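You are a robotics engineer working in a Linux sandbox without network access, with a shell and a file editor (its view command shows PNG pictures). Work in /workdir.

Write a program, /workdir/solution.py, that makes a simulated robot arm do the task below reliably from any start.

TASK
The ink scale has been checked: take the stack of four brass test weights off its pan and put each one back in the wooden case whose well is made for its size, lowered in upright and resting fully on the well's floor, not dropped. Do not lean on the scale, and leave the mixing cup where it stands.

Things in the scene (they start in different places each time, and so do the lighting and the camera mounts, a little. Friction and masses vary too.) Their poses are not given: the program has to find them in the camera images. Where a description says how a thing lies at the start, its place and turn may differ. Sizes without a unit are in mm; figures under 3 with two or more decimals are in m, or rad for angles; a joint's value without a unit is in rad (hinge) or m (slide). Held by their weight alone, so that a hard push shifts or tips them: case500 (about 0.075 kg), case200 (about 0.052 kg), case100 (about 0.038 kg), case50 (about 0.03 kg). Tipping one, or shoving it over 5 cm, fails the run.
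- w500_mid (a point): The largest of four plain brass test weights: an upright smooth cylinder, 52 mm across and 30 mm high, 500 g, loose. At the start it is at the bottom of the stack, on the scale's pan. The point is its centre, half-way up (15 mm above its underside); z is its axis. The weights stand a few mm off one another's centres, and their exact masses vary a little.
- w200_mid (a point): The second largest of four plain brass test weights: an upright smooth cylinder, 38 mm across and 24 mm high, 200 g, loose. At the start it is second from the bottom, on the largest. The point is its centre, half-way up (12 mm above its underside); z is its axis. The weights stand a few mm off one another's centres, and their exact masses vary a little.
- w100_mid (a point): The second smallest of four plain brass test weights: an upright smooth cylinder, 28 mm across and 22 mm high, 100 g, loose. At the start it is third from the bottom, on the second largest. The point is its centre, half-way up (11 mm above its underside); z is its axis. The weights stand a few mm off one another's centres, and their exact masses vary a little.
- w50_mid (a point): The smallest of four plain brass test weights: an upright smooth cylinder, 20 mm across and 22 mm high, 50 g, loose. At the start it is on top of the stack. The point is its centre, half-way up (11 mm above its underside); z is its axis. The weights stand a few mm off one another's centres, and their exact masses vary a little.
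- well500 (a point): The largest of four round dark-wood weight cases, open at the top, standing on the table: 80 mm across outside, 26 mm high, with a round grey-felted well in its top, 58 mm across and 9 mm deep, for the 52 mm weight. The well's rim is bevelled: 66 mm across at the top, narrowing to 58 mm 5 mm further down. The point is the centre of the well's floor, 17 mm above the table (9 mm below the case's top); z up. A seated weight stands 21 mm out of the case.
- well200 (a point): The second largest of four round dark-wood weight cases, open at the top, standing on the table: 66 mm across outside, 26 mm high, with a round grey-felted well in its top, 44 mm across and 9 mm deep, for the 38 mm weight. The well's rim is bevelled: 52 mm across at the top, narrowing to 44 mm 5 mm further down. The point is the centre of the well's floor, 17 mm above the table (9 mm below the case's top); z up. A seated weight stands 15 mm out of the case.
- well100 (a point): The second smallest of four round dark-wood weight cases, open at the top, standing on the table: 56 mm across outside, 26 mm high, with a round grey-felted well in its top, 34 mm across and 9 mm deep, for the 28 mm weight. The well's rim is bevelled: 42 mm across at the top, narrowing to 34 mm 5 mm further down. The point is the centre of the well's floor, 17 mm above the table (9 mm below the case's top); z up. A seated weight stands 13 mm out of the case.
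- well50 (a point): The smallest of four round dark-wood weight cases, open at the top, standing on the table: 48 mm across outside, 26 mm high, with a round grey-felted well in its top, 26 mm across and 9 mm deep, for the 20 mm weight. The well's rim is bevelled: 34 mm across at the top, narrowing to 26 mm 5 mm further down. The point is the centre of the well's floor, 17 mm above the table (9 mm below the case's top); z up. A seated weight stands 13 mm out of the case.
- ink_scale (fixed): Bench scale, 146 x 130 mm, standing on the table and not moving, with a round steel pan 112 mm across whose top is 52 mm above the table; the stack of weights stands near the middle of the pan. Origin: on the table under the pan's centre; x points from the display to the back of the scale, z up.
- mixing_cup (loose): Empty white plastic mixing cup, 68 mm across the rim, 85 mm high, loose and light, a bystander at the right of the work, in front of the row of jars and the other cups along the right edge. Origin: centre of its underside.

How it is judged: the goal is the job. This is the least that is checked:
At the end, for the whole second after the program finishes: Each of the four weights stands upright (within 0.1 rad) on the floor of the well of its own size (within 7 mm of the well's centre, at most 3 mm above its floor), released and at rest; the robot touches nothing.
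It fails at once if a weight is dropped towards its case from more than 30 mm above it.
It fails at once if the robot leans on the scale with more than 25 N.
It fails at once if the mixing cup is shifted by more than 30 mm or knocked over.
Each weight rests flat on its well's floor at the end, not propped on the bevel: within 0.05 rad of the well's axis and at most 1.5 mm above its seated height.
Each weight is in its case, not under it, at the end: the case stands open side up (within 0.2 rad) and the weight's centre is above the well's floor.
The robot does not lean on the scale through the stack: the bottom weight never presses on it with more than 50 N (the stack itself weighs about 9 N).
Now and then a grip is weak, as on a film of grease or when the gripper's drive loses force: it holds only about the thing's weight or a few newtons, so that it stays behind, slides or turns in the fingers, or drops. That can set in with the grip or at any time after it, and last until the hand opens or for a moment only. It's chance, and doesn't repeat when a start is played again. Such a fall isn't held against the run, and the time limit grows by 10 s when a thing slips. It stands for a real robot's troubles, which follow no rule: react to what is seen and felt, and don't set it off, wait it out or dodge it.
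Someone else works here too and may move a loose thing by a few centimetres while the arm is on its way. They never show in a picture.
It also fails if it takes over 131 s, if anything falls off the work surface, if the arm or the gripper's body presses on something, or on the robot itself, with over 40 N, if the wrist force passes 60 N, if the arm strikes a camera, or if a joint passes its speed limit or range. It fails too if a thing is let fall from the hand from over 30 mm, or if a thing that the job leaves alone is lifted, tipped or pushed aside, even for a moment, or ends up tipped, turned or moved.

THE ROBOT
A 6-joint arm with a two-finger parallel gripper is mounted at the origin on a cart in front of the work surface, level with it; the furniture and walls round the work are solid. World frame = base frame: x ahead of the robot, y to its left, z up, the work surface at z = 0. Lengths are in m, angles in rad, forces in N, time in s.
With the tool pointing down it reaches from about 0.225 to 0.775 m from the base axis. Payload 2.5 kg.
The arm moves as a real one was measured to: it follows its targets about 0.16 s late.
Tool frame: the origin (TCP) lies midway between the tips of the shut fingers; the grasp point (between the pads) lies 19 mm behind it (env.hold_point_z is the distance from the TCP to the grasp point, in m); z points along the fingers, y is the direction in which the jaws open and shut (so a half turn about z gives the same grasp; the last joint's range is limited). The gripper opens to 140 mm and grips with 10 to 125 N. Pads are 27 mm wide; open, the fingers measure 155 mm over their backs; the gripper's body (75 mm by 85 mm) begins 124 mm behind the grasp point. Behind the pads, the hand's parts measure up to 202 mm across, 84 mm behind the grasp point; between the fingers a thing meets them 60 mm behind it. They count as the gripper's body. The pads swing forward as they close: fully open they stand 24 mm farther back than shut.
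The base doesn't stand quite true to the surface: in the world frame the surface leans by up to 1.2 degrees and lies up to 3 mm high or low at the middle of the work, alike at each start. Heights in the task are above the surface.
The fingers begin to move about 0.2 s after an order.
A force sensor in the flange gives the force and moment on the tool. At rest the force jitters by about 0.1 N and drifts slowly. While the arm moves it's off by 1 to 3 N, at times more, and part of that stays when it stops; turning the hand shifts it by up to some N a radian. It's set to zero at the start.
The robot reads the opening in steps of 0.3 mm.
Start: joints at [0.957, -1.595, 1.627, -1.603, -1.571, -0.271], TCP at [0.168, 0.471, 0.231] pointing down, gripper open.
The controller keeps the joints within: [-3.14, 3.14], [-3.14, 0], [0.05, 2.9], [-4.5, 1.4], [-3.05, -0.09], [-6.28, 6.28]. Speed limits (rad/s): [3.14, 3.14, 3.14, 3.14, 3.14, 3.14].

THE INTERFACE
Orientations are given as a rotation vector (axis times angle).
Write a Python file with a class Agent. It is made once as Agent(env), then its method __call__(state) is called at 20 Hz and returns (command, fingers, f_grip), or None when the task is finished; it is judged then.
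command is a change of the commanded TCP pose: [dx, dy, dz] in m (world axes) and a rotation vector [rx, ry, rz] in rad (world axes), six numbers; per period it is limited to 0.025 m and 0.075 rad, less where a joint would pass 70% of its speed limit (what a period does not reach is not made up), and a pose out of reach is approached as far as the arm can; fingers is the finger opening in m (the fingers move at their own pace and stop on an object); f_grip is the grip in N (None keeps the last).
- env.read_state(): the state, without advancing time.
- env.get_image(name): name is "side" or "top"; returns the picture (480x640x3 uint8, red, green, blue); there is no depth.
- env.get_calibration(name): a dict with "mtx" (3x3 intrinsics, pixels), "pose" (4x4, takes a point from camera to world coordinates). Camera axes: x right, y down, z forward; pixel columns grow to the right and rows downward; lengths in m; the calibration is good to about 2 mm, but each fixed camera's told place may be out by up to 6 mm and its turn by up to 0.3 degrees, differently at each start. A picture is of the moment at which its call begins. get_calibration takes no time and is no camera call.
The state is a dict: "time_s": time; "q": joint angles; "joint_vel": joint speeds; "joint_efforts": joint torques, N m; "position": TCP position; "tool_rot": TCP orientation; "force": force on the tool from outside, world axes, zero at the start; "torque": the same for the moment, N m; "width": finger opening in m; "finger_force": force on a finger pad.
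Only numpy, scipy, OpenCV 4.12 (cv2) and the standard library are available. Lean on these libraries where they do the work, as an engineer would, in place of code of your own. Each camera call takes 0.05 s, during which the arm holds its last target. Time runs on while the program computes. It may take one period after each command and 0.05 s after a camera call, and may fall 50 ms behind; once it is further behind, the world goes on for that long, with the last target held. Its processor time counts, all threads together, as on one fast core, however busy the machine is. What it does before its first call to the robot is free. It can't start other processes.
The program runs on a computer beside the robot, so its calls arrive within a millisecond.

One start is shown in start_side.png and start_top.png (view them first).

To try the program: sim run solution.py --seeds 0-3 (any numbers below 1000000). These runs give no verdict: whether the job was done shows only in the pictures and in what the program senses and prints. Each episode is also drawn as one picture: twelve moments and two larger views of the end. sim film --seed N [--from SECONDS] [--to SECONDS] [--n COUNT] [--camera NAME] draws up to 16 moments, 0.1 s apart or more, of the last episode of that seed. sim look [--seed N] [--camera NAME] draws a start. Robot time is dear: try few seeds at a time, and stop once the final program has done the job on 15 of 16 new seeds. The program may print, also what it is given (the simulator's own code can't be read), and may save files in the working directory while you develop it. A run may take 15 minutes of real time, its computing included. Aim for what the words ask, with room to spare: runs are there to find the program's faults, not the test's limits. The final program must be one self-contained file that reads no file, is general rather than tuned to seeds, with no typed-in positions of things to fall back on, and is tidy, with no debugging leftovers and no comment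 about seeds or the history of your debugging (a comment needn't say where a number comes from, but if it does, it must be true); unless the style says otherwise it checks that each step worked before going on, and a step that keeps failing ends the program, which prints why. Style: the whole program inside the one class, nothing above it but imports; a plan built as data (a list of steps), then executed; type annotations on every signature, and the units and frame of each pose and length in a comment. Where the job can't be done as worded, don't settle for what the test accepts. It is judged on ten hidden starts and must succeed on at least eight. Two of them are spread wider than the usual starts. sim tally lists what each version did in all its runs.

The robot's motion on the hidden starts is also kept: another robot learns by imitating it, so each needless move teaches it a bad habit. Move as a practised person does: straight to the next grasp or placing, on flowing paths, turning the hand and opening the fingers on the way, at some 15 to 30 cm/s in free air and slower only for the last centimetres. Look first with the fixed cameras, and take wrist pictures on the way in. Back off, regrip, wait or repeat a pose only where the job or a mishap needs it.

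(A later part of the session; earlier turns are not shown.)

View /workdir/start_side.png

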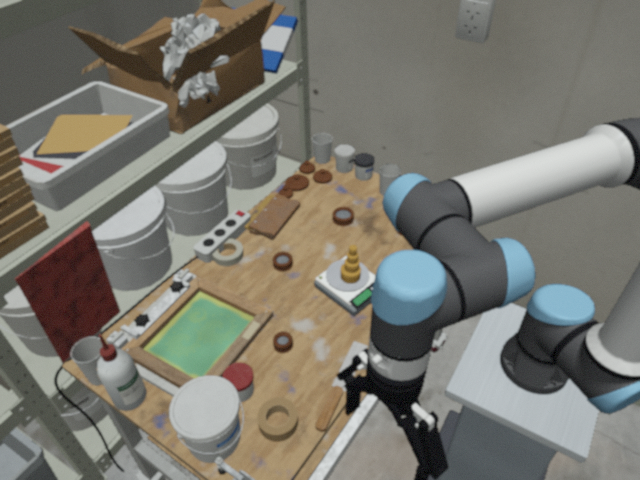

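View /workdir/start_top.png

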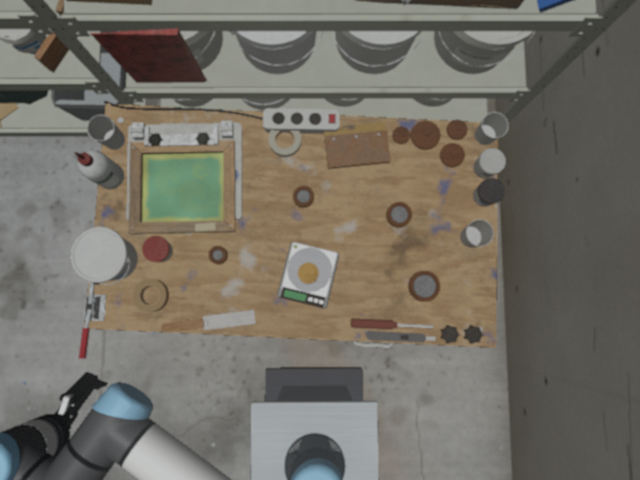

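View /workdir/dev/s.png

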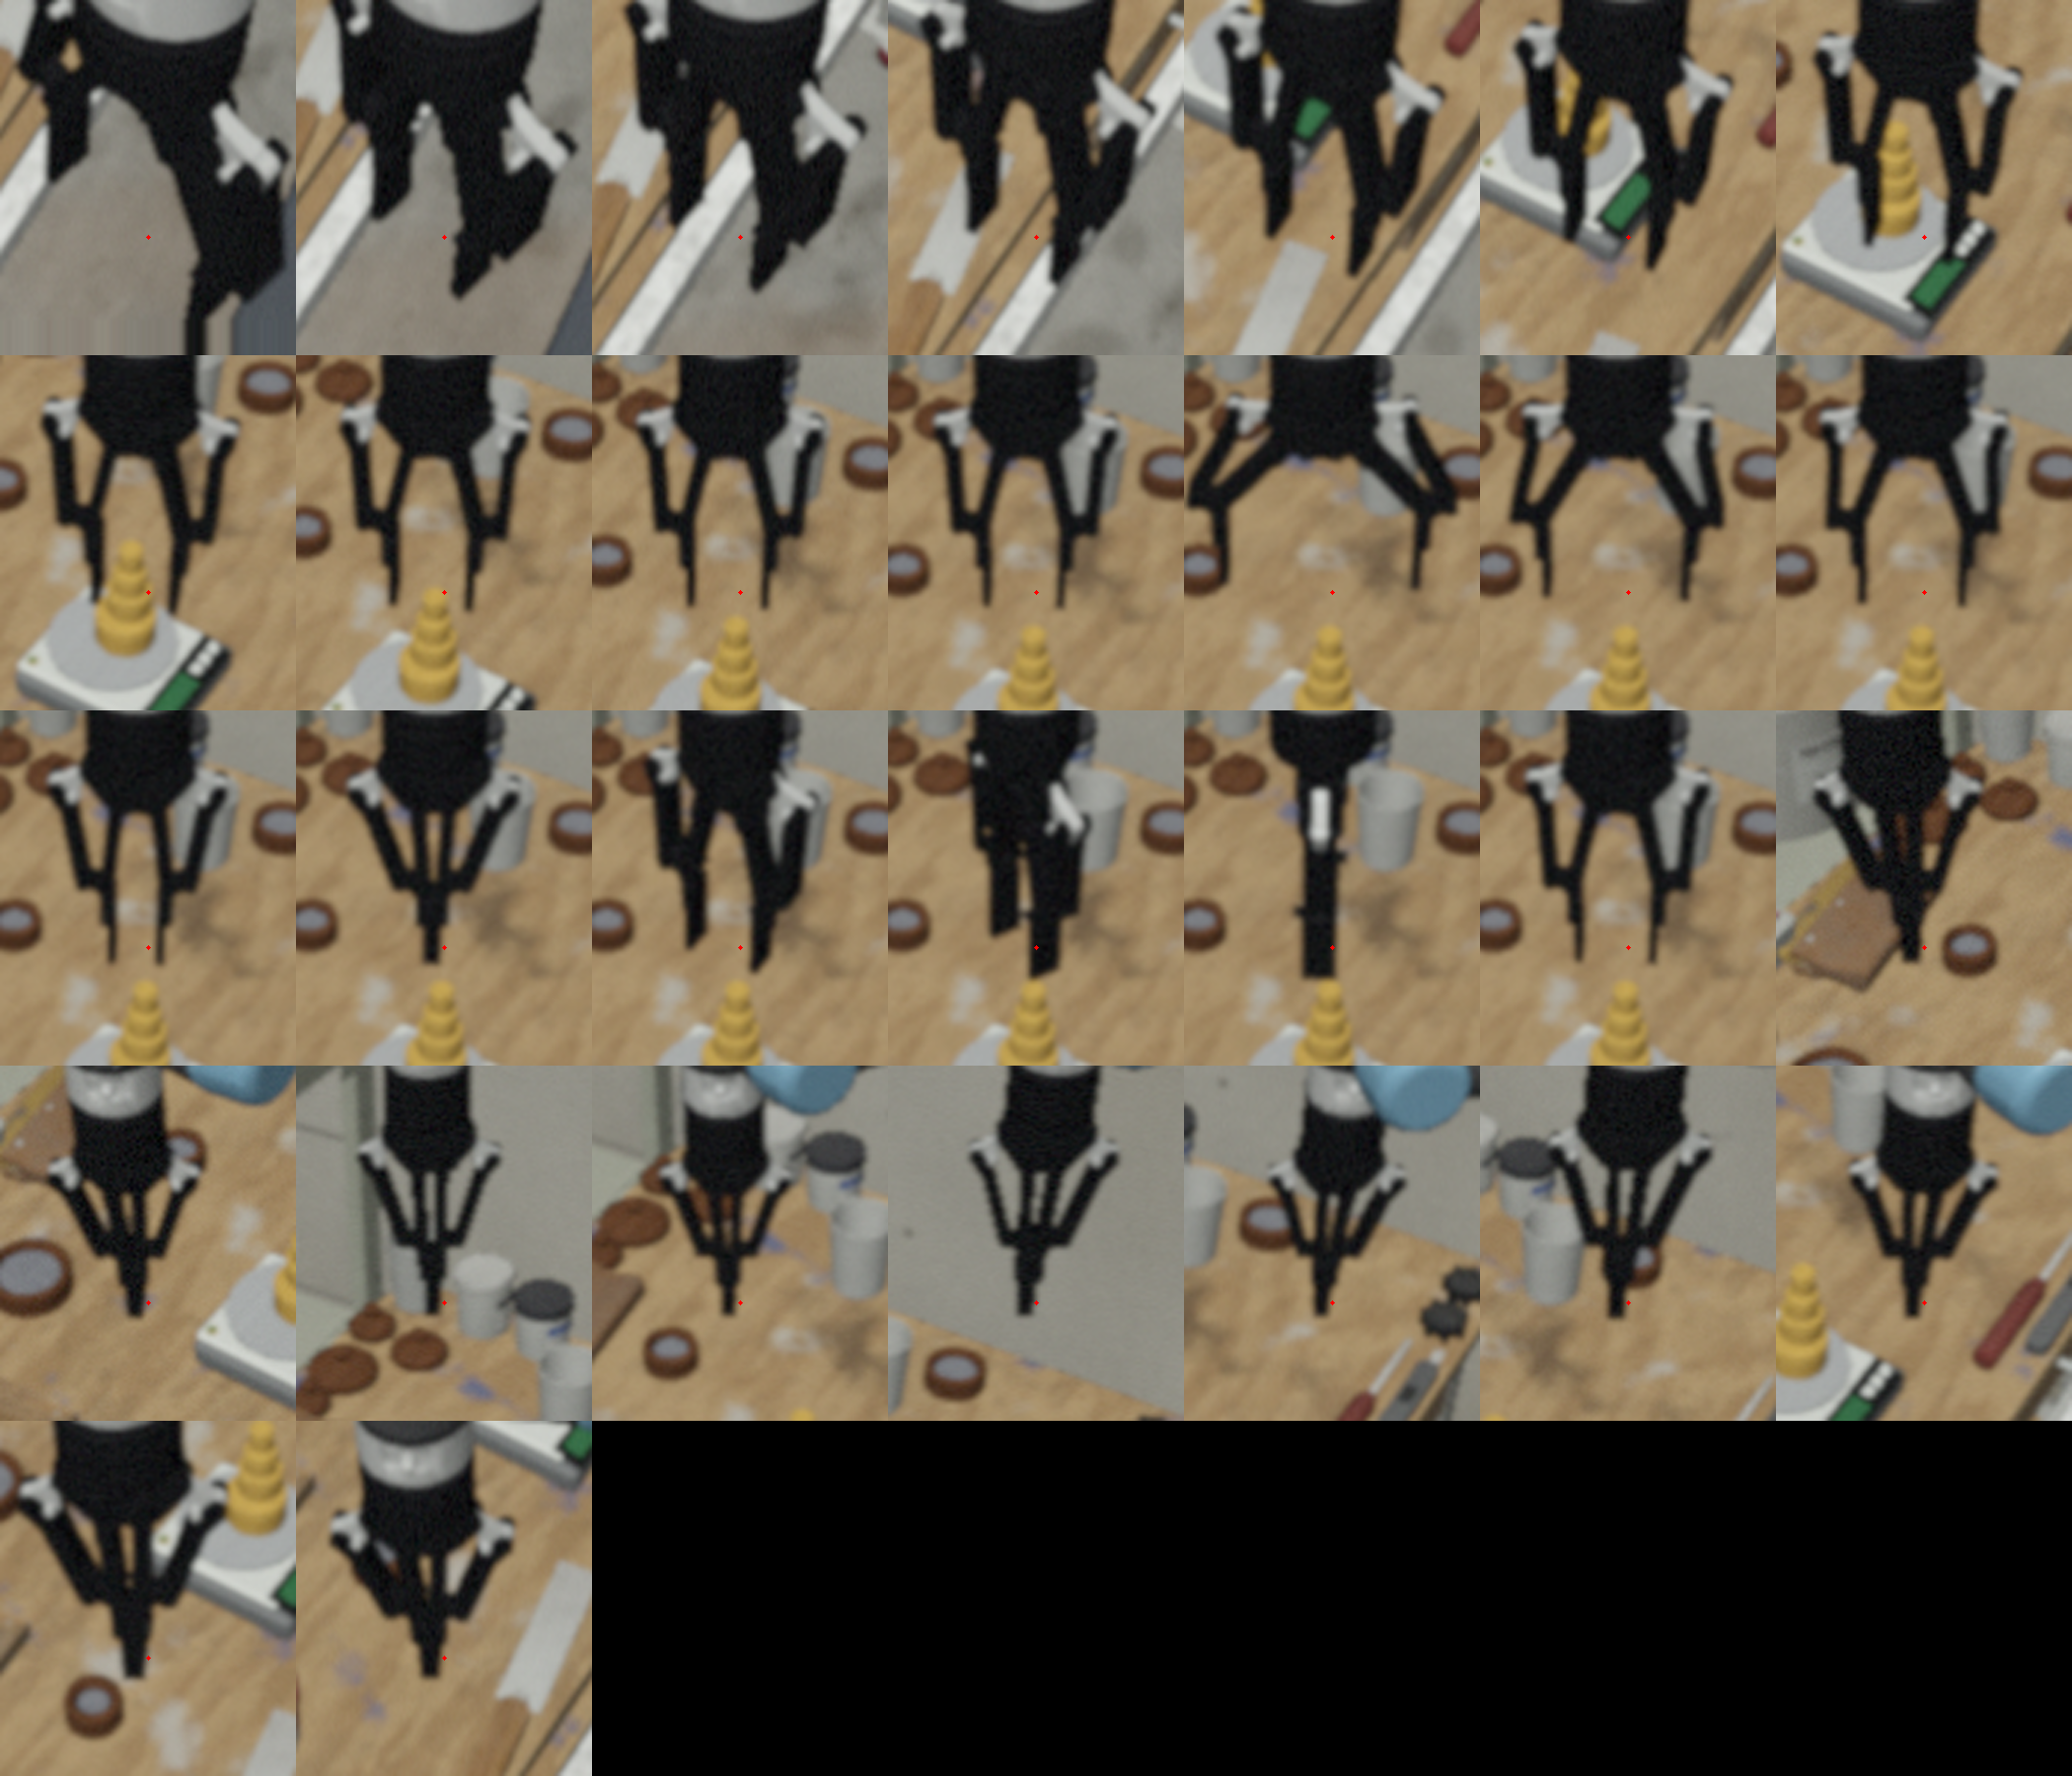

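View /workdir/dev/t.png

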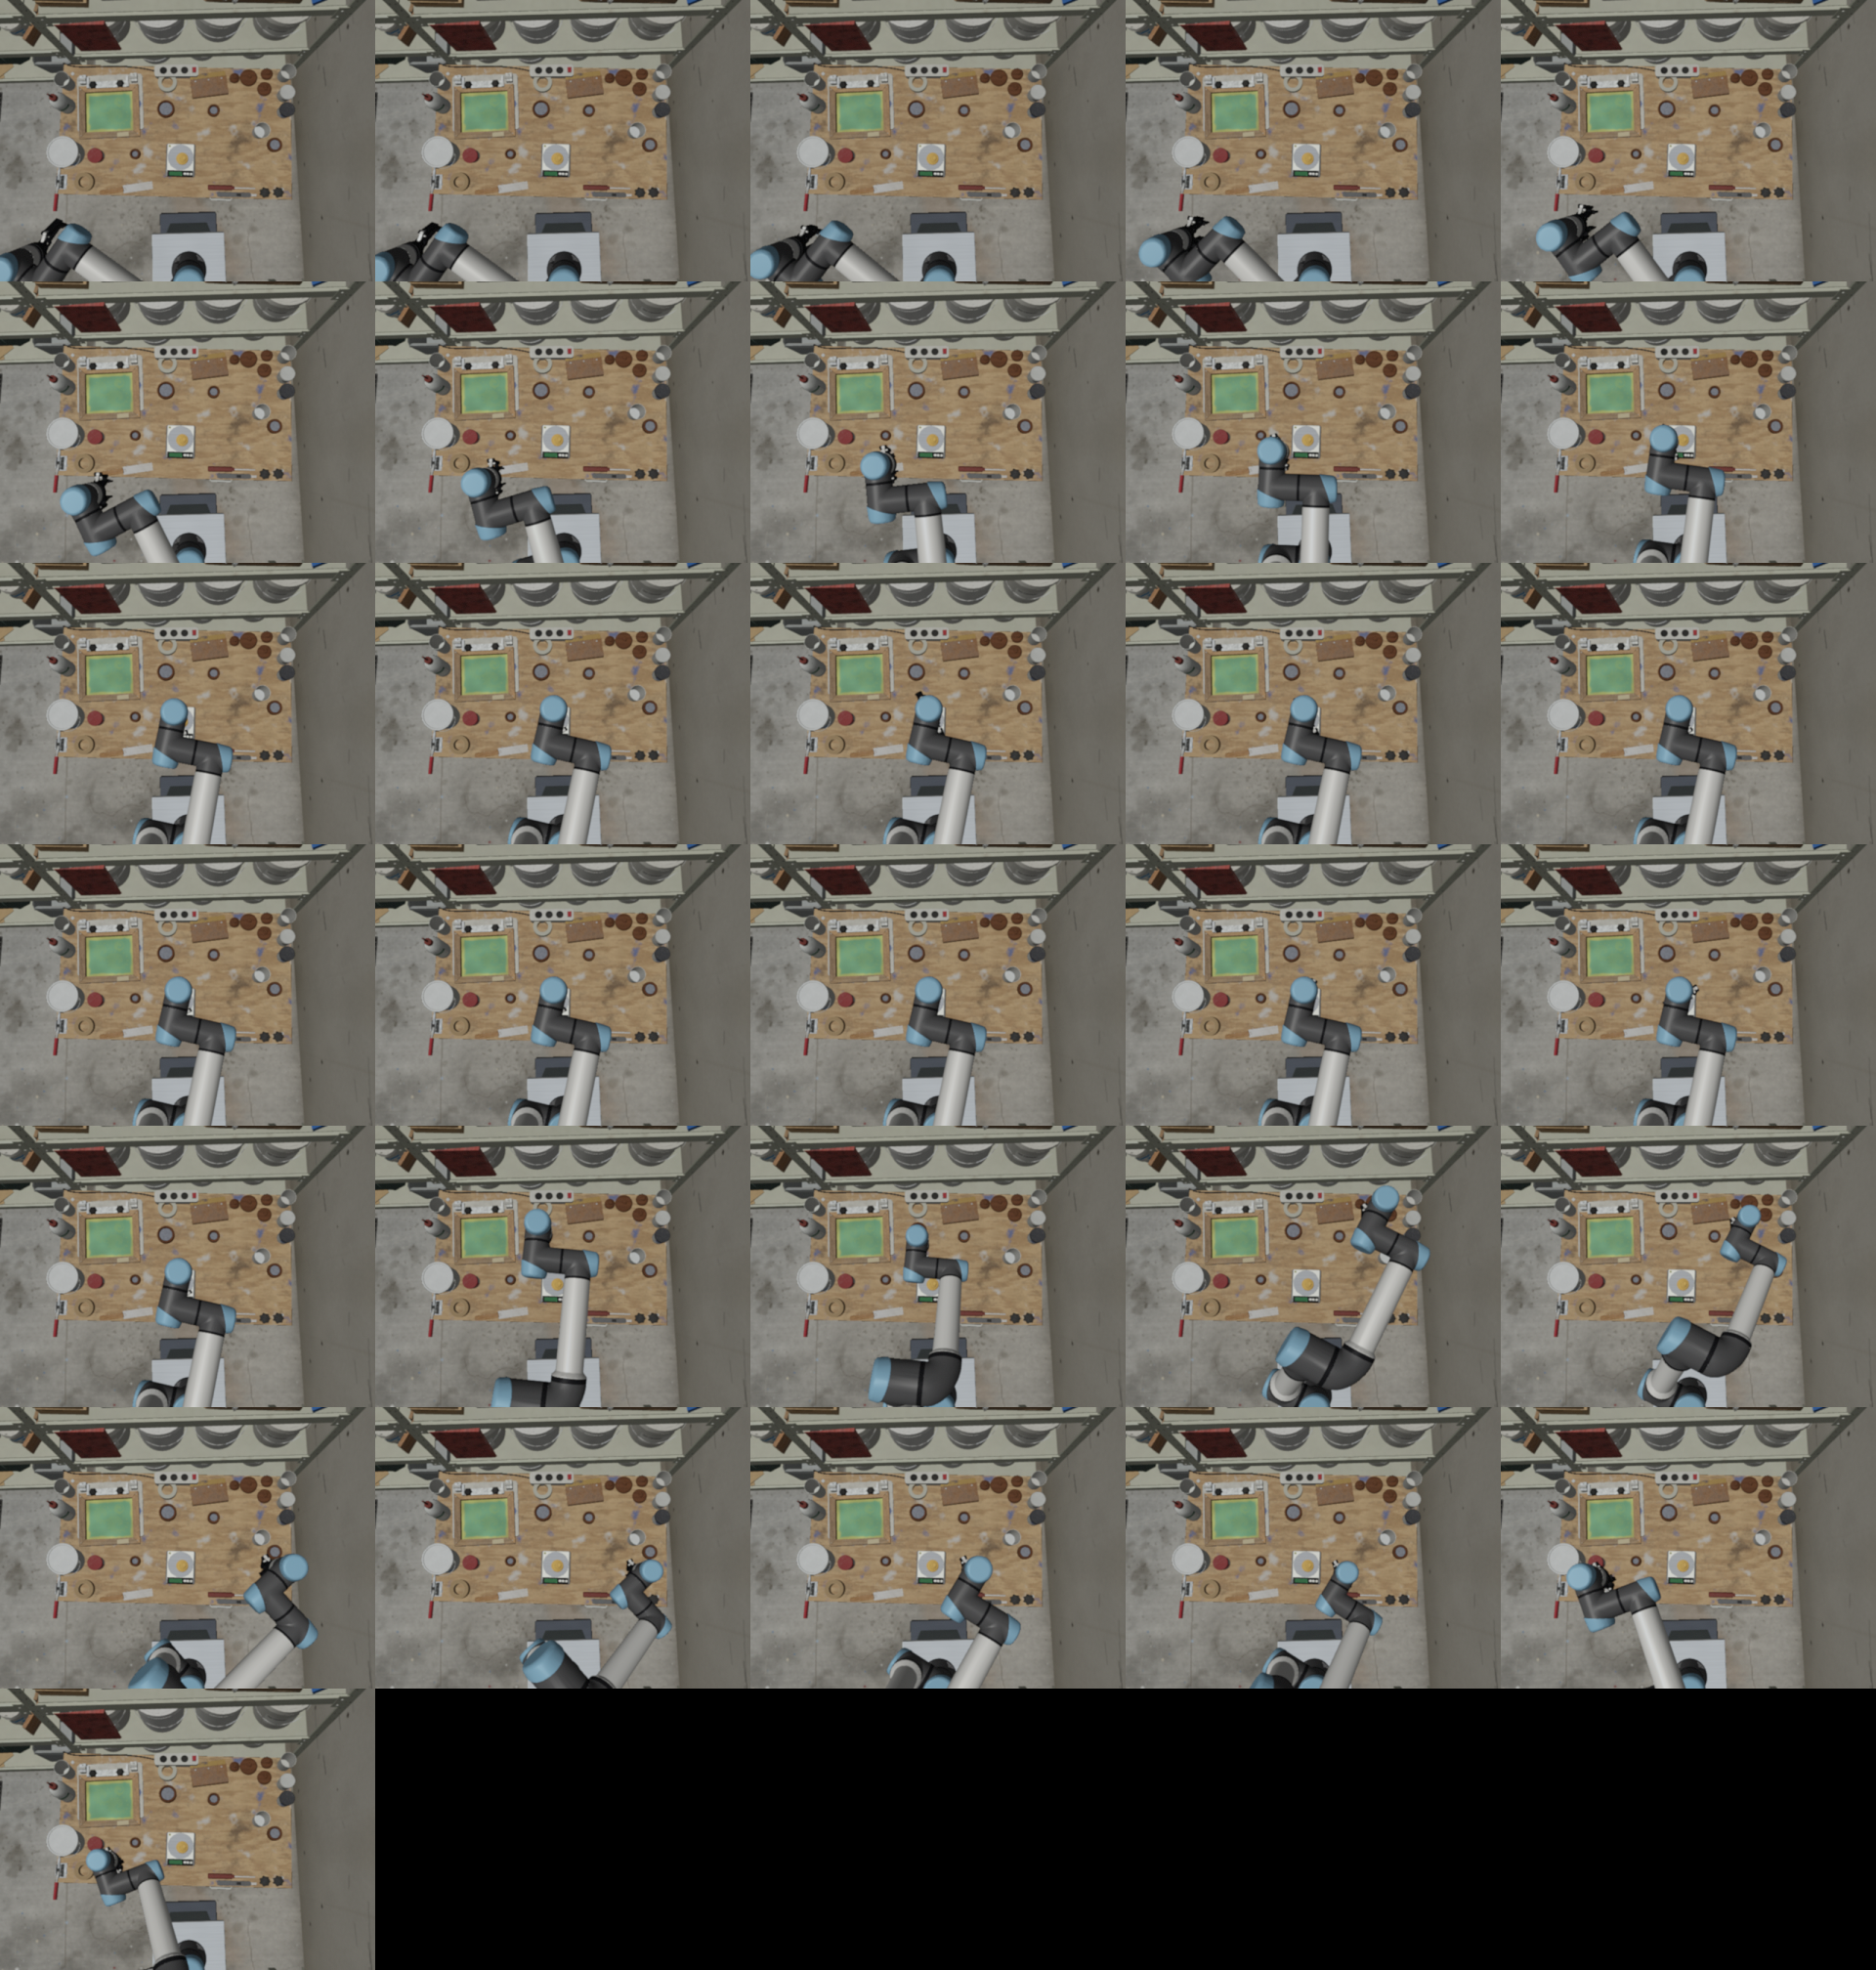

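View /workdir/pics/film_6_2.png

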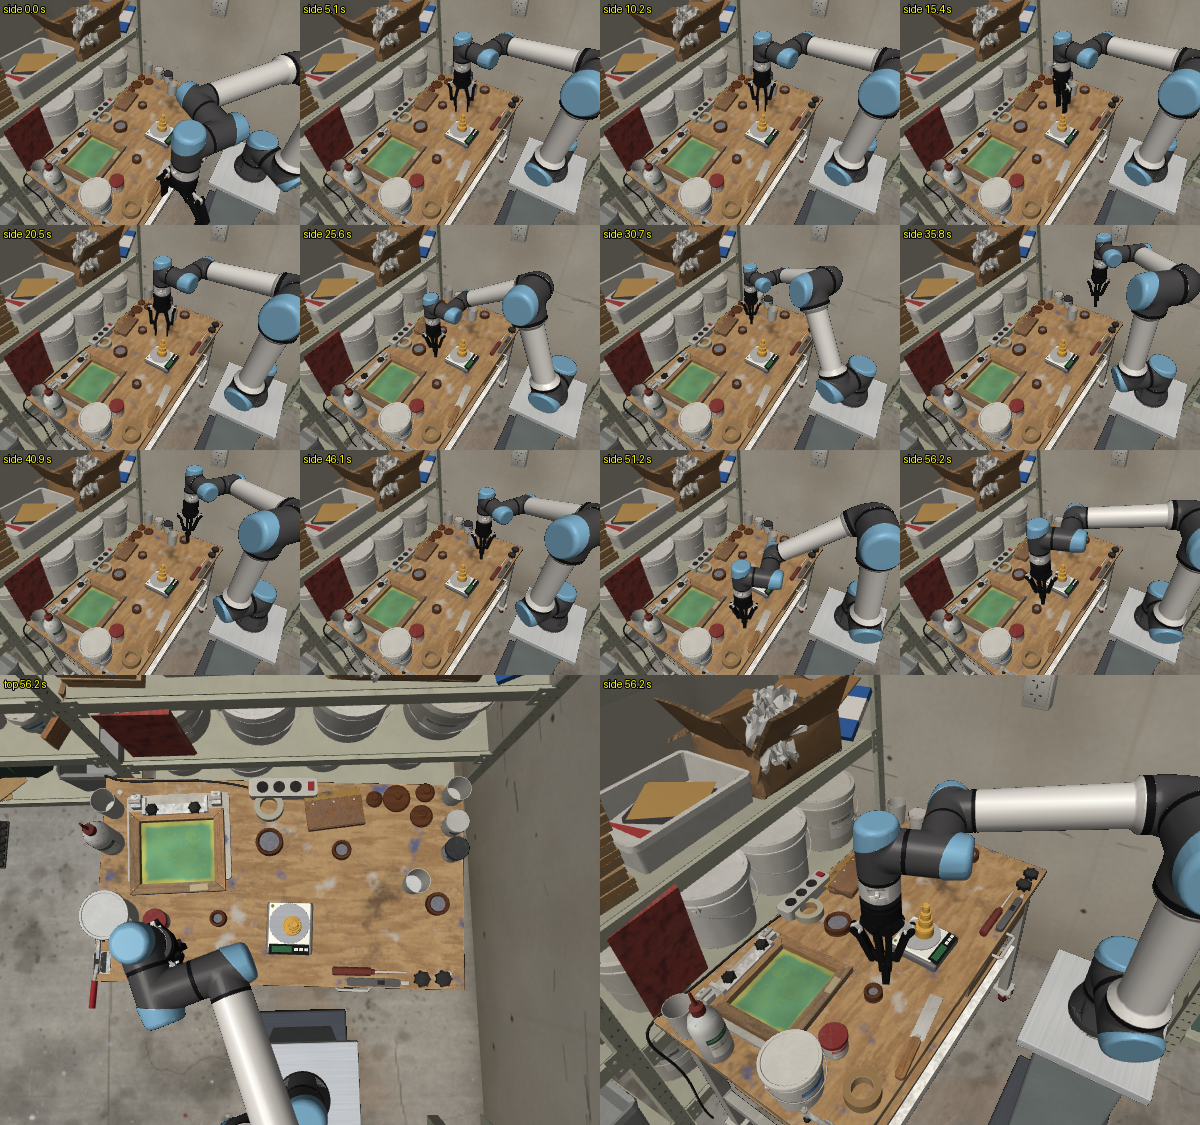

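```bash
cd /workdir; cat > dev/v3.py <<'E'
import pickle,numpy as np
np.set_printoptions(precision=2,suppress=True,linewidth=200)
d=pickle.load(open('dev/e.pkl','rb'))
for st,p,w in d['log']:
    t=st['time_s']
    if 22<t<28.3 or 5<t<9.5: print('%.2f'%t,st['position']*1e3,p*1e3,st['force'],st['torque'],'%.1f %.1f'%(w*1e3,st['width']*1e3),st['finger_force'])
E
python3 dev/v3.py; python3 -c "import matplotlib; print('mpl')"
```

```text
5.10 [475.02  23.58 190.55] [478.15  19.02 190.15] [ 0.42  0.87 -0.5 ] [-0.04 -0.01  0.02] 50.0 50.1 0.0
5.15 [475.71  22.57 190.46] [478.79  18.09 190.07] [-0.4   1.05 -0.14] [-0.    0.01  0.02] 50.0 50.1 0.0
5.20 [476.48  21.48 190.38] [479.18  17.52 190.02] [-0.07  1.6  -0.46] [-0.02  0.    0.02] 50.0 50.1 0.0
5.25 [477.27  20.36 190.29] [479.31  17.33 190.  ] [-0.02  1.42  0.17] [-0.02 -0.01  0.02] 50.0 50.1 0.0
5.30 [477.95  19.34 190.18] [479.31  17.33 190.  ] [-0.19  1.48 -0.29] [-0.04 -0.01  0.02] 50.0 50.1 0.0
5.35 [478.49  18.55 190.11] [479.31  17.33 190.  ] [-0.19  1.35  0.14] [-0.03 -0.02  0.02] 50.0 50.1 0.0
5.40 [478.84  18.02 190.06] [479.31  17.33 190.  ] [-0.34  1.44  0.14] [-0.03 -0.01  0.02] 50.0 50.1 0.0
5.45 [479.05  17.7  190.03] [479.31  17.33 190.  ] [-0.02  1.15  0.1 ] [-0.03 -0.01  0.03] 50.0 50.1 0.0
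5.50 [479.17  17.54 190.  ] [479.31  17.33 190.  ] [-0.51  1.27  0.03] [-0.02 -0.    0.02] 50.0 50.1 0.0
5.55 [479.26  17.43 190.02] [479.31  17.33 190.  ] [-0.31  1.15  0.01] [-0.02  0.    0.02] 50.0 50.1 0.0
5.60 [479.27  17.41 190.  ] [479.31  17.33 190.  ] [-0.27  1.54  0.08] [-0.01  0.    0.03] 50.0 50.1 0.0
5.65 [479.29  17.37 190.  ] [479.31  17.33 190.  ] [-0.26  1.55 -0.16] [-0.02 -0.    0.02] 50.0 50.1 0.0
5.70 [479.3   17.36 190.  ] [479.31  17.33 190.  ] [-0.21  1.32  0.39] [-0.02 -0.    0.03] 50.0 50.1 0.0
5.75 [479.33  17.33 190.02] [479.31  17.33 190.  ] [-0.35  1.08  0.2 ] [-0.02  0.    0.02] 50.0 50.1 0.0
5.80 [479.32  17.34 190.  ] [479.31  17.33 190.  ] [-0.24  1.25  0.28] [-0.02 -0.    0.02] 140.0 50.1 0.0
5.95 [479.31  17.34 190.01] [479.31  17.33 190.  ] [-0.53  1.55  0.19] [-0.02  0.    0.02] 140.0 50.1 0.0
6.00 [479.33  17.32 190.02] [479.31  17.33 190.  ] [-0.18  1.49  0.08] [-0.01  0.    0.02] 140.0 50.1 0.0
6.05 [479.32  17.31 190.01] [479.31  17.33 190.  ] [-0.65  1.44  0.29] [-0.01 -0.    0.02] 140.0 50.1 0.0
6.10 [479.33  17.34 190.02] [479.31  17.33 190.  ] [-0.2   1.48  0.29] [-0.02 -0.01  0.02] 140.0 50.1 0.0
6.15 [479.31  17.34 189.99] [479.31  17.33 190.  ] [-0.36  1.57  0.32] [-0.01  0.    0.02] 140.0 60.1 0.0
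6.20 [479.32  17.32 190.01] [479.31  17.33 190.  ] [-0.03  1.5   0.26] [-0.02  0.    0.02] 140.0 72.4 0.0
6.25 [479.32  17.34 190.  ] [479.31  17.33 190.  ] [-0.28  1.24  0.15] [-0.01  0.01  0.02] 140.0 85.0 0.0
6.30 [479.32  17.33 190.01] [479.31  17.33 190.  ] [-0.17  1.4   0.21] [-0.01  0.01  0.02] 140.0 97.3 0.0
6.35 [479.32  17.34 190.02] [479.31  17.33 190.  ] [-0.48  1.59  0.62] [-0.01  0.01  0.02] 140.0 109.9 0.0
6.40 [479.32  17.33 190.01] [479.31  17.33 190.  ] [-0.69  1.24  0.59] [-0.01  0.01  0.02] 140.0 122.5 0.0
6.45 [479.32  17.33 190.01] [479.31  17.33 190.  ] [-0.52  1.34  0.76] [-0.01  0.02  0.03] 140.0 134.8 0.0
6.50 [479.33  17.34 190.02] [479.31  17.33 190.  ] [-0.45  1.2  -0.06] [-0.02  0.    0.02] 140.0 139.8 0.0
6.55 [479.33  17.32 190.03] [479.31  17.33 190.  ] [-0.15  1.45  0.12] [-0.02  0.    0.02] 140.0 140.1 0.0
6.60 [479.31  17.34 190.  ] [479.31  17.33 190.  ] [-0.6   1.19  0.08] [-0.01 -0.01  0.02] 140.0 140.1 0.0
6.65 [479.32  17.33 190.02] [479.31  17.33 190.  ] [-0.26  1.24  0.06] [-0.01 -0.    0.02] 140.0 140.1 0.0
6.70 [479.33  17.34 190.02] [479.31  17.33 190.  ] [-0.17  1.25  0.31] [-0.01 -0.    0.02] 140.0 140.1 0.0
6.75 [479.34  17.33 190.02] [479.31  17.33 190.  ] [-0.32  1.41  0.23] [-0.01  0.    0.03] 140.0 140.1 0.0
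6.80 [479.32  17.34 190.01] [479.31  17.33 190.  ] [-0.26  1.35  0.04] [-0.02  0.    0.02] 140.0 140.1 0.0
6.85 [479.32  17.34 190.  ] [479.31  17.33 190.  ] [-0.25  1.15  0.39] [-0.01 -0.    0.02] 140.0 140.1 0.0
6.90 [479.34  17.33 190.03] [479.31  17.33 190.  ] [-0.34  1.42  0.15] [-0.01  0.    0.02] 140.0 140.1 0.0
6.95 [479.32  17.34 190.01] [479.31  17.33 190.  ] [-0.24  1.35 -0.09] [-0.01  0.    0.01] 140.0 140.1 0.0
7.00 [479.31  17.34 190.01] [479.31  17.33 190.  ] [-0.29  1.56  0.11] [-0.02  0.    0.02] 100.0 140.1 0.0
7.15 [479.33  17.33 190.03] [479.31  17.33 190.  ] [-0.53  1.58  0.4 ] [-0.01 -0.01  0.02] 100.0 140.1 0.0
7.20 [479.32  17.33 190.01] [479.31  17.33 190.  ] [-0.25  1.09  0.31] [-0.02 -0.    0.02] 100.0 140.1 0.0
7.25 [479.32  17.32 190.02] [479.31  17.33 190.  ] [-0.53  1.39 -0.18] [-0.01 -0.01  0.02] 100.0 140.1 0.0
7.30 [479.33  17.33 190.02] [479.31  17.33 190.  ] [-0.24  1.43  0.16] [-0.01  0.01  0.02] 100.0 140.1 0.0
7.35 [479.33  17.33 190.02] [479.31  17.33 190.  ] [-0.25  1.47 -0.12] [-0.01 -0.01  0.03] 100.0 130.1 0.0
7.40 [479.32  17.34 190.01] [479.31  17.33 190.  ] [-0.43  1.26  0.05] [-0.02 -0.01  0.02] 100.0 117.8 0.0
7.45 [479.33  17.33 190.01] [479.31  17.33 190.  ] [-0.34  1.38 -0.14] [-0.01 -0.02  0.02] 100.0 105.2 0.0
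7.50 [479.32  17.34 190.01] [479.31  17.33 190.  ] [-0.39  1.28  0.35] [-0.02 -0.    0.03] 100.0 100.2 0.0
7.55 [479.31  17.33 190.01] [479.31  17.33 190.  ] [-0.26  1.42  0.32] [-0.01 -0.01  0.02] 100.0 99.9 0.0
7.60 [479.32  17.34 190.01] [479.31  17.33 190.  ] [-0.48  1.56  0.26] [-0.02 -0.    0.02] 100.0 99.9 0.0
7.65 [479.31  17.33 190.  ] [479.31  17.33 190.  ] [-0.46  1.26  0.18] [-0.01  0.    0.02] 100.0 99.9 0.0
7.70 [479.33  17.34 190.  ] [479.31  17.33 190.  ] [-0.25  1.78  0.17] [-0.02  0.    0.02] 100.0 99.9 0.0
7.75 [479.33  17.34 190.  ] [479.31  17.33 190.  ] [-0.6   1.48  0.05] [-0.01  0.01  0.02] 100.0 99.9 0.0
7.80 [479.31  17.33 190.01] [479.31  17.33 190.  ] [-0.37  1.34  0.27] [-0.02  0.    0.02] 100.0 99.9 0.0
7.85 [479.31  17.32 190.  ] [479.31  17.33 190.  ] [-0.31  1.58  0.22] [-0.02 -0.01  0.02] 100.0 99.9 0.0
7.90 [479.31  17.32 189.99] [479.31  17.33 190.  ] [-0.65  1.53 -0.04] [-0.01 -0.    0.02] 100.0 99.9 0.0
7.95 [479.32  17.33 190.  ] [479.31  17.33 190.  ] [-0.34  1.54  0.34] [-0.01 -0.    0.03] 100.0 99.9 0.0
8.00 [479.32  17.33 190.02] [479.31  17.33 190.  ] [-0.09  1.29  0.15] [-0.02 -0.    0.03] 100.0 99.9 0.0
8.05 [479.32  17.34 190.03] [479.31  17.33 190.  ] [-0.34  1.31  0.23] [-0.01 -0.    0.03] 100.0 99.9 0.0
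8.10 [479.32  17.34 190.01] [479.31  17.33 190.  ] [-0.29  1.22  0.44] [-0.02 -0.    0.02] 100.0 99.9 0.0
8.15 [479.33  17.32 190.01] [479.31  17.33 190.  ] [0.03 1.53 0.21] [-0.02 -0.    0.02] 100.0 99.9 0.0
8.20 [479.31  17.32 190.01] [479.31  17.33 190.  ] [-0.16  1.52  0.45] [-0.01  0.    0.02] 70.0 99.9 0.0
8.35 [479.32  17.34 190.01] [479.31  17.33 190.  ] [-0.2   1.49  0.52] [-0.01  0.    0.01] 70.0 99.9 0.0
8.40 [479.33  17.33 190.01] [479.31  17.33 190.  ] [-0.26  1.49  0.19] [-0.01  0.    0.02] 70.0 99.9 0.0
8.45 [479.32  17.32 190.01] [479.31  17.33 190.  ] [-0.34  1.39  0.16] [-0.01  0.    0.02] 70.0 99.9 0.0
8.50 [479.31  17.33 190.  ] [479.31  17.33 190.  ] [-0.23  1.56  0.09] [-0.01 -0.    0.03] 70.0 99.9 0.0
8.55 [479.33  17.32 190.01] [479.31  17.33 190.  ] [-0.29  1.41 -0.08] [-0.01 -0.01  0.02] 70.0 90.0 0.0
8.60 [479.32  17.32 190.01] [479.31  17.33 190.  ] [-0.28  1.28  0.11] [-0.01 -0.01  0.03] 70.0 77.6 0.0
8.65 [479.33  17.33 190.  ] [479.31  17.33 190.  ] [-0.13  1.44  0.09] [-0.01 -0.    0.02] 70.0 70.3 0.0
8.70 [479.34  17.34 190.03] [479.31  17.33 190.  ] [-0.27  1.3   0.32] [-0.01  0.    0.02] 70.0 70.0 0.0
8.75 [479.32  17.32 190.  ] [479.31  17.33 190.  ] [-0.52  1.41  0.16] [-0.01 -0.    0.02] 70.0 70.0 0.0
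8.80 [479.33  17.32 190.02] [479.31  17.33 190.  ] [-0.46  1.45  0.09] [-0.01 -0.    0.03] 70.0 70.0 0.0
8.85 [479.33  17.34 190.03] [479.31  17.33 190.  ] [-0.27  1.56  0.06] [-0.01  0.    0.01] 70.0 70.0 0.0
8.90 [479.32  17.33 190.  ] [479.31  17.33 190.  ] [-0.2   1.51 -0.09] [-0.02 -0.01  0.02] 70.0 70.0 0.0
8.95 [479.33  17.33 190.02] [479.31  17.33 190.  ] [-0.26  1.46  0.13] [-0.01 -0.01  0.02] 70.0 70.0 0.0
9.00 [479.32  17.33 190.01] [479.31  17.33 190.  ] [-0.17  1.42  0.1 ] [-0.01 -0.    0.02] 70.0 70.0 0.0
9.05 [479.32  17.33 190.01] [479.31  17.33 190.  ] [-0.09  1.21  0.11] [-0.01  0.    0.02] 70.0 70.0 0.0
9.10 [479.32  17.33 190.  ] [479.31  17.33 190.  ] [-0.24  1.42  0.1 ] [-0.01 -0.    0.02] 70.0 70.0 0.0
9.15 [479.32  17.32 190.01] [479.31  17.33 190.  ] [-0.2   1.27  0.12] [-0.01  0.    0.02] 70.0 70.0 0.0
9.20 [479.32  17.35 190.  ] [479.31  17.33 190.  ] [-0.45  1.53  0.25] [-0.01  0.    0.02] 70.0 70.0 0.0
9.25 [479.32  17.34 190.02] [479.31  17.33 190.  ] [-0.21  1.31  0.15] [-0.01 -0.01  0.02] 70.0 70.0 0.0
9.30 [479.32  17.32 190.01] [479.31  17.33 190.  ] [-0.37  1.34  0.05] [-0.02  0.    0.01] 70.0 70.0 0.0
9.35 [479.33  17.32 190.  ] [479.31  17.33 190.  ] [-0.19  1.54  0.04] [-0.01 -0.    0.02] 70.0 70.0 0.0
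9.40 [479.32  17.33 190.01] [479.31  17.33 190.  ] [-0.31  1.47  0.23] [-0.02 -0.    0.02] 30.0 70.0 0.0
22.05 [562.11  41.92 190.73] [607.02  56.06 190.  ] [0.68 0.3  0.75] [-0.   -0.03  0.01] 0.0 0.0 0.0
22.10 [574.19  45.59 190.68] [613.95  58.17 190.  ] [0.24 0.62 0.82] [ 0.01 -0.07  0.02] 0.0 0.0 0.0
22.15 [585.43  49.05 190.56] [618.42  59.52 190.  ] [0.03 1.03 1.57] [ 0.02 -0.1   0.01] 0.0 0.0 0.0
22.20 [595.47  52.16 190.44] [620.  60. 190.] [0.42 1.15 0.65] [ 0.03 -0.13  0.02] 0.0 0.0 0.0
22.25 [603.84  54.76 190.26] [620.  60. 190.] [0.49 0.34 0.02] [ 0.04 -0.17  0.02] 0.0 0.0 0.0
22.30 [610.2   56.79 190.08] [620.  60. 190.] [ 1.1   1.29 -0.01] [ 0.05 -0.17  0.02] 0.0 0.0 0.0
22.35 [614.39  58.16 189.94] [620.  60. 190.] [ 0.82  1.3  -0.09] [ 0.03 -0.14  0.01] 0.0 0.0 0.0
22.40 [616.86  58.97 189.83] [620.  60. 190.] [0.33 0.66 0.32] [ 0.02 -0.08  0.  ] 0.0 0.0 0.0
22.45 [618.27  59.45 189.87] [620.  60. 190.] [-0.12  0.92  0.  ] [ 0.01 -0.05  0.  ] 0.0 0.0 0.0
22.50 [619.05  59.69 189.89] [620.  60. 190.] [-0.45  0.54 -0.21] [ 0.   -0.03  0.01] 0.0 0.0 0.0
22.55 [619.5   59.85 189.92] [620.  60. 190.] [-0.09  0.52 -0.34] [-0.01 -0.02  0.01] 0.0 0.0 0.0
22.60 [619.73  59.92 189.98] [620.  60. 190.] [-0.41  0.51 -0.24] [-0.01 -0.    0.01] 0.0 0.0 0.0
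22.65 [619.86  59.94 189.97] [620.  60. 190.] [-0.45  0.54 -0.1 ] [-0.01 -0.    0.01] 0.0 0.0 0.0
22.70 [619.93  59.98 189.99] [620.  60. 190.] [-0.37  0.54  0.09] [-0.01 -0.    0.01] 0.0 0.0 0.0
22.75 [619.96  59.99 190.  ] [620.    60.   188.57] [-0.32  0.69 -0.09] [-0.01 -0.    0.01] 0.0 0.0 0.0
22.90 [620.02  60.   190.  ] [620.   60.  184.5] [-0.54  0.62  0.04] [-0.    0.01  0.01] 0.0 0.0 0.0
22.95 [620.05  60.01 189.78] [620.    60.   178.09] [-0.14  0.89  0.24] [-0.01  0.    0.01] 0.0 0.0 0.0
23.00 [620.11  59.97 188.72] [620.    60.   169.65] [-0.78  0.49  1.13] [-0.01  0.    0.01] 0.0 0.0 0.0
23.05 [620.22  59.96 186.19] [620.    60.   159.51] [-0.66  0.9   1.13] [-0.01 -0.    0.01] 0.0 0.0 0.0
23.10 [620.33  59.95 181.83] [620.    60.   147.96] [-0.12  0.9   1.46] [-0.01 -0.    0.02] 0.0 0.0 0.0
23.15 [620.39  59.97 175.52] [620.    60.   135.32] [-0.21  0.61  2.12] [-0.    0.    0.02] 0.0 0.0 0.0
23.20 [620.48  59.95 167.4 ] [620.   60.  121.9] [0.5  1.2  1.48] [-0.   -0.    0.01] 0.0 0.0 0.0
23.25 [620.56  59.94 157.68] [620.    60.   108.02] [0.48 0.94 0.95] [-0.01 -0.    0.02] 0.0 0.0 0.0
23.30 [620.63  59.94 146.55] [620.    60.    93.98] [-0.19  1.19  1.06] [-0.01  0.    0.02] 0.0 0.0 0.0
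23.35 [620.68  59.93 134.35] [620.   60.   80.1] [0.57 1.16 1.36] [-0.01 -0.01  0.02] 0.0 0.0 0.0
23.40 [620.72  59.92 121.46] [620.    60.    66.68] [0.26 2.06 0.78] [-0.01 -0.01  0.02] 0.0 0.0 0.0
23.45 [620.74  59.93 108.05] [620.    60.    54.04] [0.38 0.94 1.38] [-0.01 -0.01  0.02] 0.0 0.0 0.0
23.50 [620.72  59.93  94.47] [620.    60.    42.49] [-0.26  0.84  1.25] [-0.01 -0.01  0.01] 0.0 0.0 0.0
23.55 [620.67  59.93  81.05] [620.    60.    32.35] [ 0.5   0.63 -0.07] [-0.02 -0.    0.02] 0.0 0.0 0.0
23.60 [620.62  59.91  68.08] [620.    60.    23.91] [0.8  0.84 0.71] [-0.01 -0.01  0.01] 0.0 0.0 0.0
23.65 [620.49  59.95  55.86] [620.   60.   17.5] [ 1.01  1.27 -0.08] [-0.01 -0.    0.01] 0.0 0.0 0.0
23.70 [620.35  59.97  44.71] [620.    60.    13.43] [0.57 1.08 0.3 ] [-0.01 -0.01  0.02] 0.0 0.0 0.0
23.75 [620.19  59.97  34.96] [620.  60.  12.] [1.07 1.76 0.06] [-0.01 -0.    0.02] 0.0 0.0 0.0
23.80 [620.02  59.98  26.91] [620.  60.  12.] [0.57 0.74 0.35] [-0.01 -0.01  0.01] 0.0 0.0 0.0
23.85 [619.87  60.01  20.9 ] [620.  60.  12.] [ 0.5   0.49 -0.4 ] [-0.01 -0.    0.02] 0.0 0.0 0.0
23.90 [619.79  60.02  16.96] [620.  60.  12.] [-0.3   1.15 -0.14] [-0.01  0.    0.02] 0.0 0.0 0.0
23.95 [619.85  60.    14.68] [620.  60.  12.] [-0.02  1.01  0.02] [-0.02 -0.01  0.02] 0.0 0.0 0.0
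24.00 [619.87  60.    13.41] [620.  60.  12.] [ 0.02  1.04 -0.05] [-0.01 -0.    0.02] 0.0 0.0 0.0
24.05 [619.92  60.    12.76] [620.  60.  12.] [0.2  1.02 0.2 ] [-0.01 -0.    0.01] 0.0 0.0 0.0
24.10 [619.94  60.01  12.39] [620.  60.  12.] [0.26 1.   0.22] [-0.01 -0.01  0.02] 0.0 0.0 0.0
24.15 [619.96  59.99  12.21] [620.  60.  12.] [0.22 1.22 0.4 ] [-0.01 -0.    0.02] 0.0 0.0 0.0
24.20 [619.97  60.02  12.1 ] [620.  60.  12.] [-0.01  1.05  0.79] [-0.02 -0.    0.02] 0.0 0.0 0.0
24.25 [619.99  60.01  12.07] [620.  60.  12.] [0.33 1.14 0.4 ] [-0.01 -0.01  0.02] 0.0 0.0 0.0
24.30 [620.01  60.01  12.07] [620.   60.   11.5] [0.16 1.35 0.62] [-0.01 -0.    0.01] 0.0 0.0 0.0
24.45 [620.01  59.99  12.02] [620.  60.  11.] [0.24 1.06 0.7 ] [-0.01 -0.    0.02] 0.0 0.0 0.0
24.50 [620.02  60.03  11.94] [620.   60.   10.5] [0.23 0.95 0.63] [-0.01 -0.01  0.01] 0.0 0.0 0.0
24.55 [620.03  60.    11.69] [620.  60.  10.] [0.44 1.16 0.62] [-0.   -0.01  0.01] 0.0 0.0 0.0
24.60 [620.02  60.01  11.35] [620.   60.    9.5] [0.17 1.04 0.72] [-0.01  0.    0.02] 0.0 0.0 0.0
24.65 [620.03  59.99  10.95] [620.  60.   9.] [0.29 0.77 0.58] [-0.01 -0.    0.01] 0.0 0.0 0.0
24.70 [620.01  60.    10.49] [620.   60.    8.5] [0.39 0.89 0.23] [-0.01  0.    0.02] 0.0 0.0 0.0
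24.75 [620.03  59.99  10.01] [620.  60.   8.] [-0.08  0.96  0.41] [-0.01 -0.01  0.02] 0.0 0.0 0.0
24.80 [620.01  60.02   9.53] [620.   60.    7.5] [0.17 1.22 0.37] [-0.01 -0.01  0.02] 0.0 0.0 0.0
24.85 [620.02  60.     9.04] [620.  60.   7.] [-0.08  0.96  0.47] [-0.01 -0.01  0.01] 0.0 0.0 0.0
24.90 [620.01  60.     8.54] [620.   60.    6.5] [0.1  1.11 0.59] [-0.01 -0.01  0.01] 0.0 0.0 0.0
24.95 [620.    60.01   8.02] [620.  60.   6.] [0.45 1.32 0.67] [-0.01 -0.    0.01] 0.0 0.0 0.0
25.00 [620.03  59.99   7.55] [620.   60.    5.5] [0.14 1.47 0.56] [-0.01 -0.    0.02] 0.0 0.0 0.0
25.05 [620.01  60.01   7.05] [620.  60.   5.] [0.03 0.82 0.19] [-0.01  0.    0.01] 0.0 0.0 0.0
25.10 [620.02  59.99   6.54] [620.   60.    4.5] [0.41 0.99 0.54] [-0.   -0.    0.01] 0.0 0.0 0.0
25.15 [620.    60.01   6.02] [620.  60.   4.] [ 0.17  1.31 -0.01] [-0.02  0.    0.01] 0.0 0.0 0.0
25.20 [620.02  60.02   5.55] [620.   60.    3.5] [0.14 1.15 0.05] [-0.01 -0.    0.02] 0.0 0.0 0.0
25.25 [620.    60.02   5.03] [620.  60.   3.] [ 0.07  0.93 -0.07] [-0.02 -0.    0.02] 0.0 0.0 0.0
25.30 [620.01  60.01   4.54] [620.   60.    2.5] [ 0.09  1.19 -0.14] [-0.01  0.    0.01] 0.0 0.0 0.0
25.35 [620.02  60.     4.05] [620.  60.   2.] [-0.23  0.88 -0.13] [-0.01 -0.01  0.01] 0.0 0.0 0.0
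25.40 [620.02  59.99   3.54] [620.   60.    1.5] [0.11 1.21 0.31] [-0.01 -0.    0.01] 0.0 0.0 0.0
25.45 [620.    59.99   3.04] [620.  60.   1.] [-0.12  1.09 -0.07] [-0.01 -0.    0.02] 0.0 0.0 0.0
25.50 [620.01  60.     2.55] [620.   60.    0.5] [-0.42  1.01  0.5 ] [-0.01 -0.01  0.02] 0.0 0.0 0.0
25.55 [620.02  60.     2.05] [620.  60.   0.] [-0.4   0.84  0.43] [-0.   -0.    0.01] 0.0 0.0 0.0
25.60 [620.02  59.99   1.55] [620.   60.   -0.5] [-0.05  0.65  0.66] [-0.02 -0.    0.01] 0.0 0.0 0.0
25.65 [620.02  60.02   1.03] [620.  60.  -1.] [-0.15  1.12  0.48] [-0.01 -0.01  0.01] 0.0 0.0 0.0
25.70 [620.    60.01   0.53] [620.   60.   -1.5] [-0.32  1.04  0.64] [-0.01 -0.01  0.01] 0.0 0.0 0.0
25.75 [620.    60.     0.03] [620.  60.  -2.] [-0.15  0.84  0.66] [-0.01 -0.    0.02] 0.0 0.0 0.0
25.80 [620.    60.01  -0.47] [620.   60.   -2.5] [0.03 1.02 0.62] [-0.01 -0.    0.01] 0.0 0.0 0.0
25.85 [620.01  60.01  -0.96] [620.  60.  -3.] [0.06 1.02 0.59] [-0.01 -0.    0.01] 0.0 0.0 0.0
25.90 [620.1   60.02  -1.28] [620.  60.  -3.] [-4.11  1.41 10.88] [ 0.14  1.44 -0.01] 0.0 -0.0 5.3445055353222415
25.95 [620.15  60.01  -1.37] [620.  60.  -3.] [-7.79  2.15 17.61] [ 0.21  2.66 -0.03] 0.0 -0.0 8.761373274028301
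26.00 [620.18  60.01  -1.42] [620.  60.  -3.] [-10.18   2.12  22.18] [ 0.22  3.47 -0.04] 0.0 0.0 10.928541807224974
26.05 [620.22  60.03  -1.44] [620.  60.  -3.] [-11.2    2.22  24.42] [ 0.22  3.87 -0.04] 0.0 0.0 11.943364329636097
26.10 [620.22  60.02  -1.45] [620.  60.  -3.] [-12.1    2.03  25.17] [ 0.22  4.09 -0.04] 0.0 0.0 12.436071810079738
26.15 [620.22  60.05  -1.45] [620.  60.  -3.] [-12.28   2.22  25.51] [ 0.22  4.2  -0.04] 0.0 0.0 12.6848392537795
26.20 [620.23  60.05  -1.46] [620.    60.    -1.73] [-12.52   1.97  25.98] [ 0.22  4.26 -0.04] 0.0 0.0 12.81330397236161
26.25 [620.24  60.04  -1.44] [620.    60.     1.92] [-12.5    2.02  25.61] [ 0.21  4.21 -0.05] 0.0 0.0 12.646264851791784
26.30 [620.15  60.04  -1.36] [620.    60.     7.69] [-8.9   1.69 17.41] [ 0.12  3.02 -0.03] 0.0 0.0 8.483257562911604
26.35 [620.04  60.02  -0.94] [620.    60.    15.34] [ 0.48  0.93 -0.52] [ 0.   -0.03  0.01] 0.0 -0.0 0.00020066174428734485
26.40 [619.85  60.03   0.74] [620.    60.    24.61] [-0.09  1.19 -1.22] [-0.01  0.    0.01] 0.0 0.0 0.0
26.45 [619.77  60.04   4.46] [620.    60.    35.26] [ 0.02  0.68 -1.52] [-0.02  0.01  0.02] 0.0 0.0 0.0
26.50 [619.78  60.01  10.07] [620.    60.    47.04] [-0.21  1.4  -1.32] [-0.01  0.01  0.01] 0.0 0.0 0.0
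26.55 [619.85  60.01  17.42] [620.    60.    59.69] [-0.01  0.6  -1.71] [-0.01  0.01  0.01] 0.0 0.0 0.0
26.60 [619.94  60.01  26.29] [620.    60.    72.96] [-0.09  1.31 -1.32] [-0.01  0.01  0.02] 0.0 0.0 0.0
26.65 [620.09  59.98  36.56] [620.    60.    86.61] [ 0.34  1.09 -0.8 ] [-0.02  0.    0.02] 0.0 0.0 0.0
26.70 [620.2   59.96  47.89] [620.    60.   100.39] [-0.14  1.56 -1.7 ] [-0.01  0.01  0.02] 0.0 0.0 0.0
26.75 [620.33  59.95  60.13] [620.    60.   114.04] [ 0.19  0.61 -0.29] [-0.01  0.    0.01] 0.0 0.0 0.0
26.80 [620.47  59.96  72.99] [620.    60.   127.31] [-0.19  0.79  0.09] [-0.01  0.01  0.02] 0.0 0.0 0.0
26.85 [620.56  59.94  86.26] [620.    60.   139.96] [ 0.19  0.4  -0.56] [-0.02  0.    0.01] 0.0 0.0 0.0
26.90 [620.64  59.94  99.64] [620.    60.   151.74] [ 0.16  0.86 -0.81] [-0.02 -0.    0.01] 0.0 0.0 0.0
26.95 [620.68  59.91 112.91] [620.    60.   162.39] [-0.52  0.47 -0.66] [-0.02  0.02  0.02] 0.0 0.0 0.0
27.00 [620.73  59.93 125.87] [620.    60.   171.66] [-1.    1.68 -0.91] [-0.02  0.01  0.01] 0.0 0.0 0.0
27.05 [620.74  59.91 138.2 ] [620.    60.   179.31] [ 0.14  1.61 -0.37] [-0.01  0.02  0.01] 0.0 0.0 0.0
27.10 [620.72  59.92 149.66] [620.    60.   185.08] [ 0.29  1.87 -0.22] [-0.01  0.    0.02] 0.0 0.0 0.0
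27.15 [620.67  59.92 160.01] [620.    60.   188.73] [ 0.39  1.1  -0.11] [-0.02  0.01  0.01] 0.0 0.0 0.0
27.20 [620.61  59.95 169.01] [620.  60. 190.] [ 0.47  0.81 -0.48] [-0.01  0.01  0.01] 0.0 0.0 0.0
27.25 [620.55  59.95 176.4 ] [620.2   59.09 190.  ] [0.47 1.18 0.08] [-0.01  0.02  0.01] 0.0 0.0 0.0
27.30 [620.49  59.93 181.94] [620.76  56.43 190.  ] [0.15 1.21 0.73] [-0.    0.01  0.01] 0.0 0.0 0.0
27.35 [620.45  59.73 185.53] [621.68  52.16 190.  ] [-0.23  1.62 -0.04] [0.03 0.03 0.02] 0.0 0.0 0.0
27.40 [620.48  59.09 187.62] [622.92  46.39 190.  ] [-0.42  1.7   0.38] [0.07 0.03 0.02] 0.0 0.0 0.0
27.45 [620.74  57.43 188.74] [624.44  39.26 190.  ] [-0.52  1.87 -0.29] [0.08 0.03 0.02] 0.0 0.0 0.0
27.50 [621.31  54.5  189.37] [626.24  30.88 190.  ] [ 0.13  2.05 -0.13] [0.09 0.03 0.01] 0.0 0.0 0.0
27.55 [622.22  50.22 189.68] [628.28  21.38 190.  ] [-0.57  1.83  0.06] [0.1  0.03 0.02] 0.0 0.0 0.0
27.60 [623.43  44.61 189.86] [630.52  10.89 190.  ] [-0.57  1.39 -0.23] [0.09 0.03 0.02] 0.0 0.0 0.0
27.65 [624.95  37.69 189.98] [632.96  -0.48 190.  ] [-0.82  1.61 -0.15] [0.08 0.02 0.02] 0.0 0.0 0.0
27.70 [626.73  29.54 190.01] [635.56 -12.59 190.  ] [-0.17  1.84  0.15] [0.08 0.02 0.02] 0.0 0.0 0.0
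27.75 [628.76  20.32 190.04] [638.28 -25.33 190.  ] [-0.27  2.75  0.05] [0.06 0.02 0.03] 0.0 0.0 0.0
27.80 [631.01  10.06 190.07] [641.12 -38.56 190.  ] [ 0.64  0.96 -0.28] [0.05 0.02 0.02] 0.0 0.0 0.0
27.85 [633.45  -1.04 189.99] [644.04 -52.17 190.  ] [-1.    1.25 -0.26] [0.05 0.01 0.02] 0.0 0.0 0.0
27.90 [636.04 -12.89 190.05] [647.   -66.02 190.  ] [0.08 2.07 0.4 ] [0.04 0.02 0.02] 0.0 0.0 0.0
27.95 [638.77 -25.39 190.09] [650. -80. 190.] [ 0.1   2.37 -0.1 ] [0.03 0.01 0.02] 0.0 0.0 0.0
28.00 [641.59 -38.36 190.1 ] [653.   -93.98 190.  ] [ 0.71  1.93 -0.49] [0.02 0.02 0.02] 0.0 0.0 0.0
28.05 [644.49 -51.74 190.11] [ 655.96 -107.83  190.  ] [-0.64  0.17 -0.5 ] [0.   0.01 0.02] 0.0 0.0 0.0
28.10 [647.44 -65.35 190.12] [ 658.88 -121.44  190.  ] [-0.36  1.5   0.76] [-0.    0.01  0.01] 0.0 0.0 0.0
28.15 [650.42 -79.13 190.13] [ 661.72 -134.67  190.  ] [-0.56  0.57 -0.35] [-0.02  0.01  0.03] 0.0 0.0 0.0
28.20 [653.37 -92.93 190.12] [ 664.44 -147.41  190.  ] [-0.11  0.91  0.3 ] [-0.02 -0.    0.02] 0.0 0.0 0.0
28.25 [ 656.29 -106.6   190.11] [ 667.04 -159.52  190.  ] [ 1.4   0.49 -0.44] [-0.04 -0.    0.01] 0.0 0.0 0.0
Traceback (most recent call last):
  File "<string>", line 1, in <module>
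    import matplotlib; print('mpl')
    ^^^^^^^^^^^^^^^^^
ModuleNotFoundError: No module named 'matplotlib'
```

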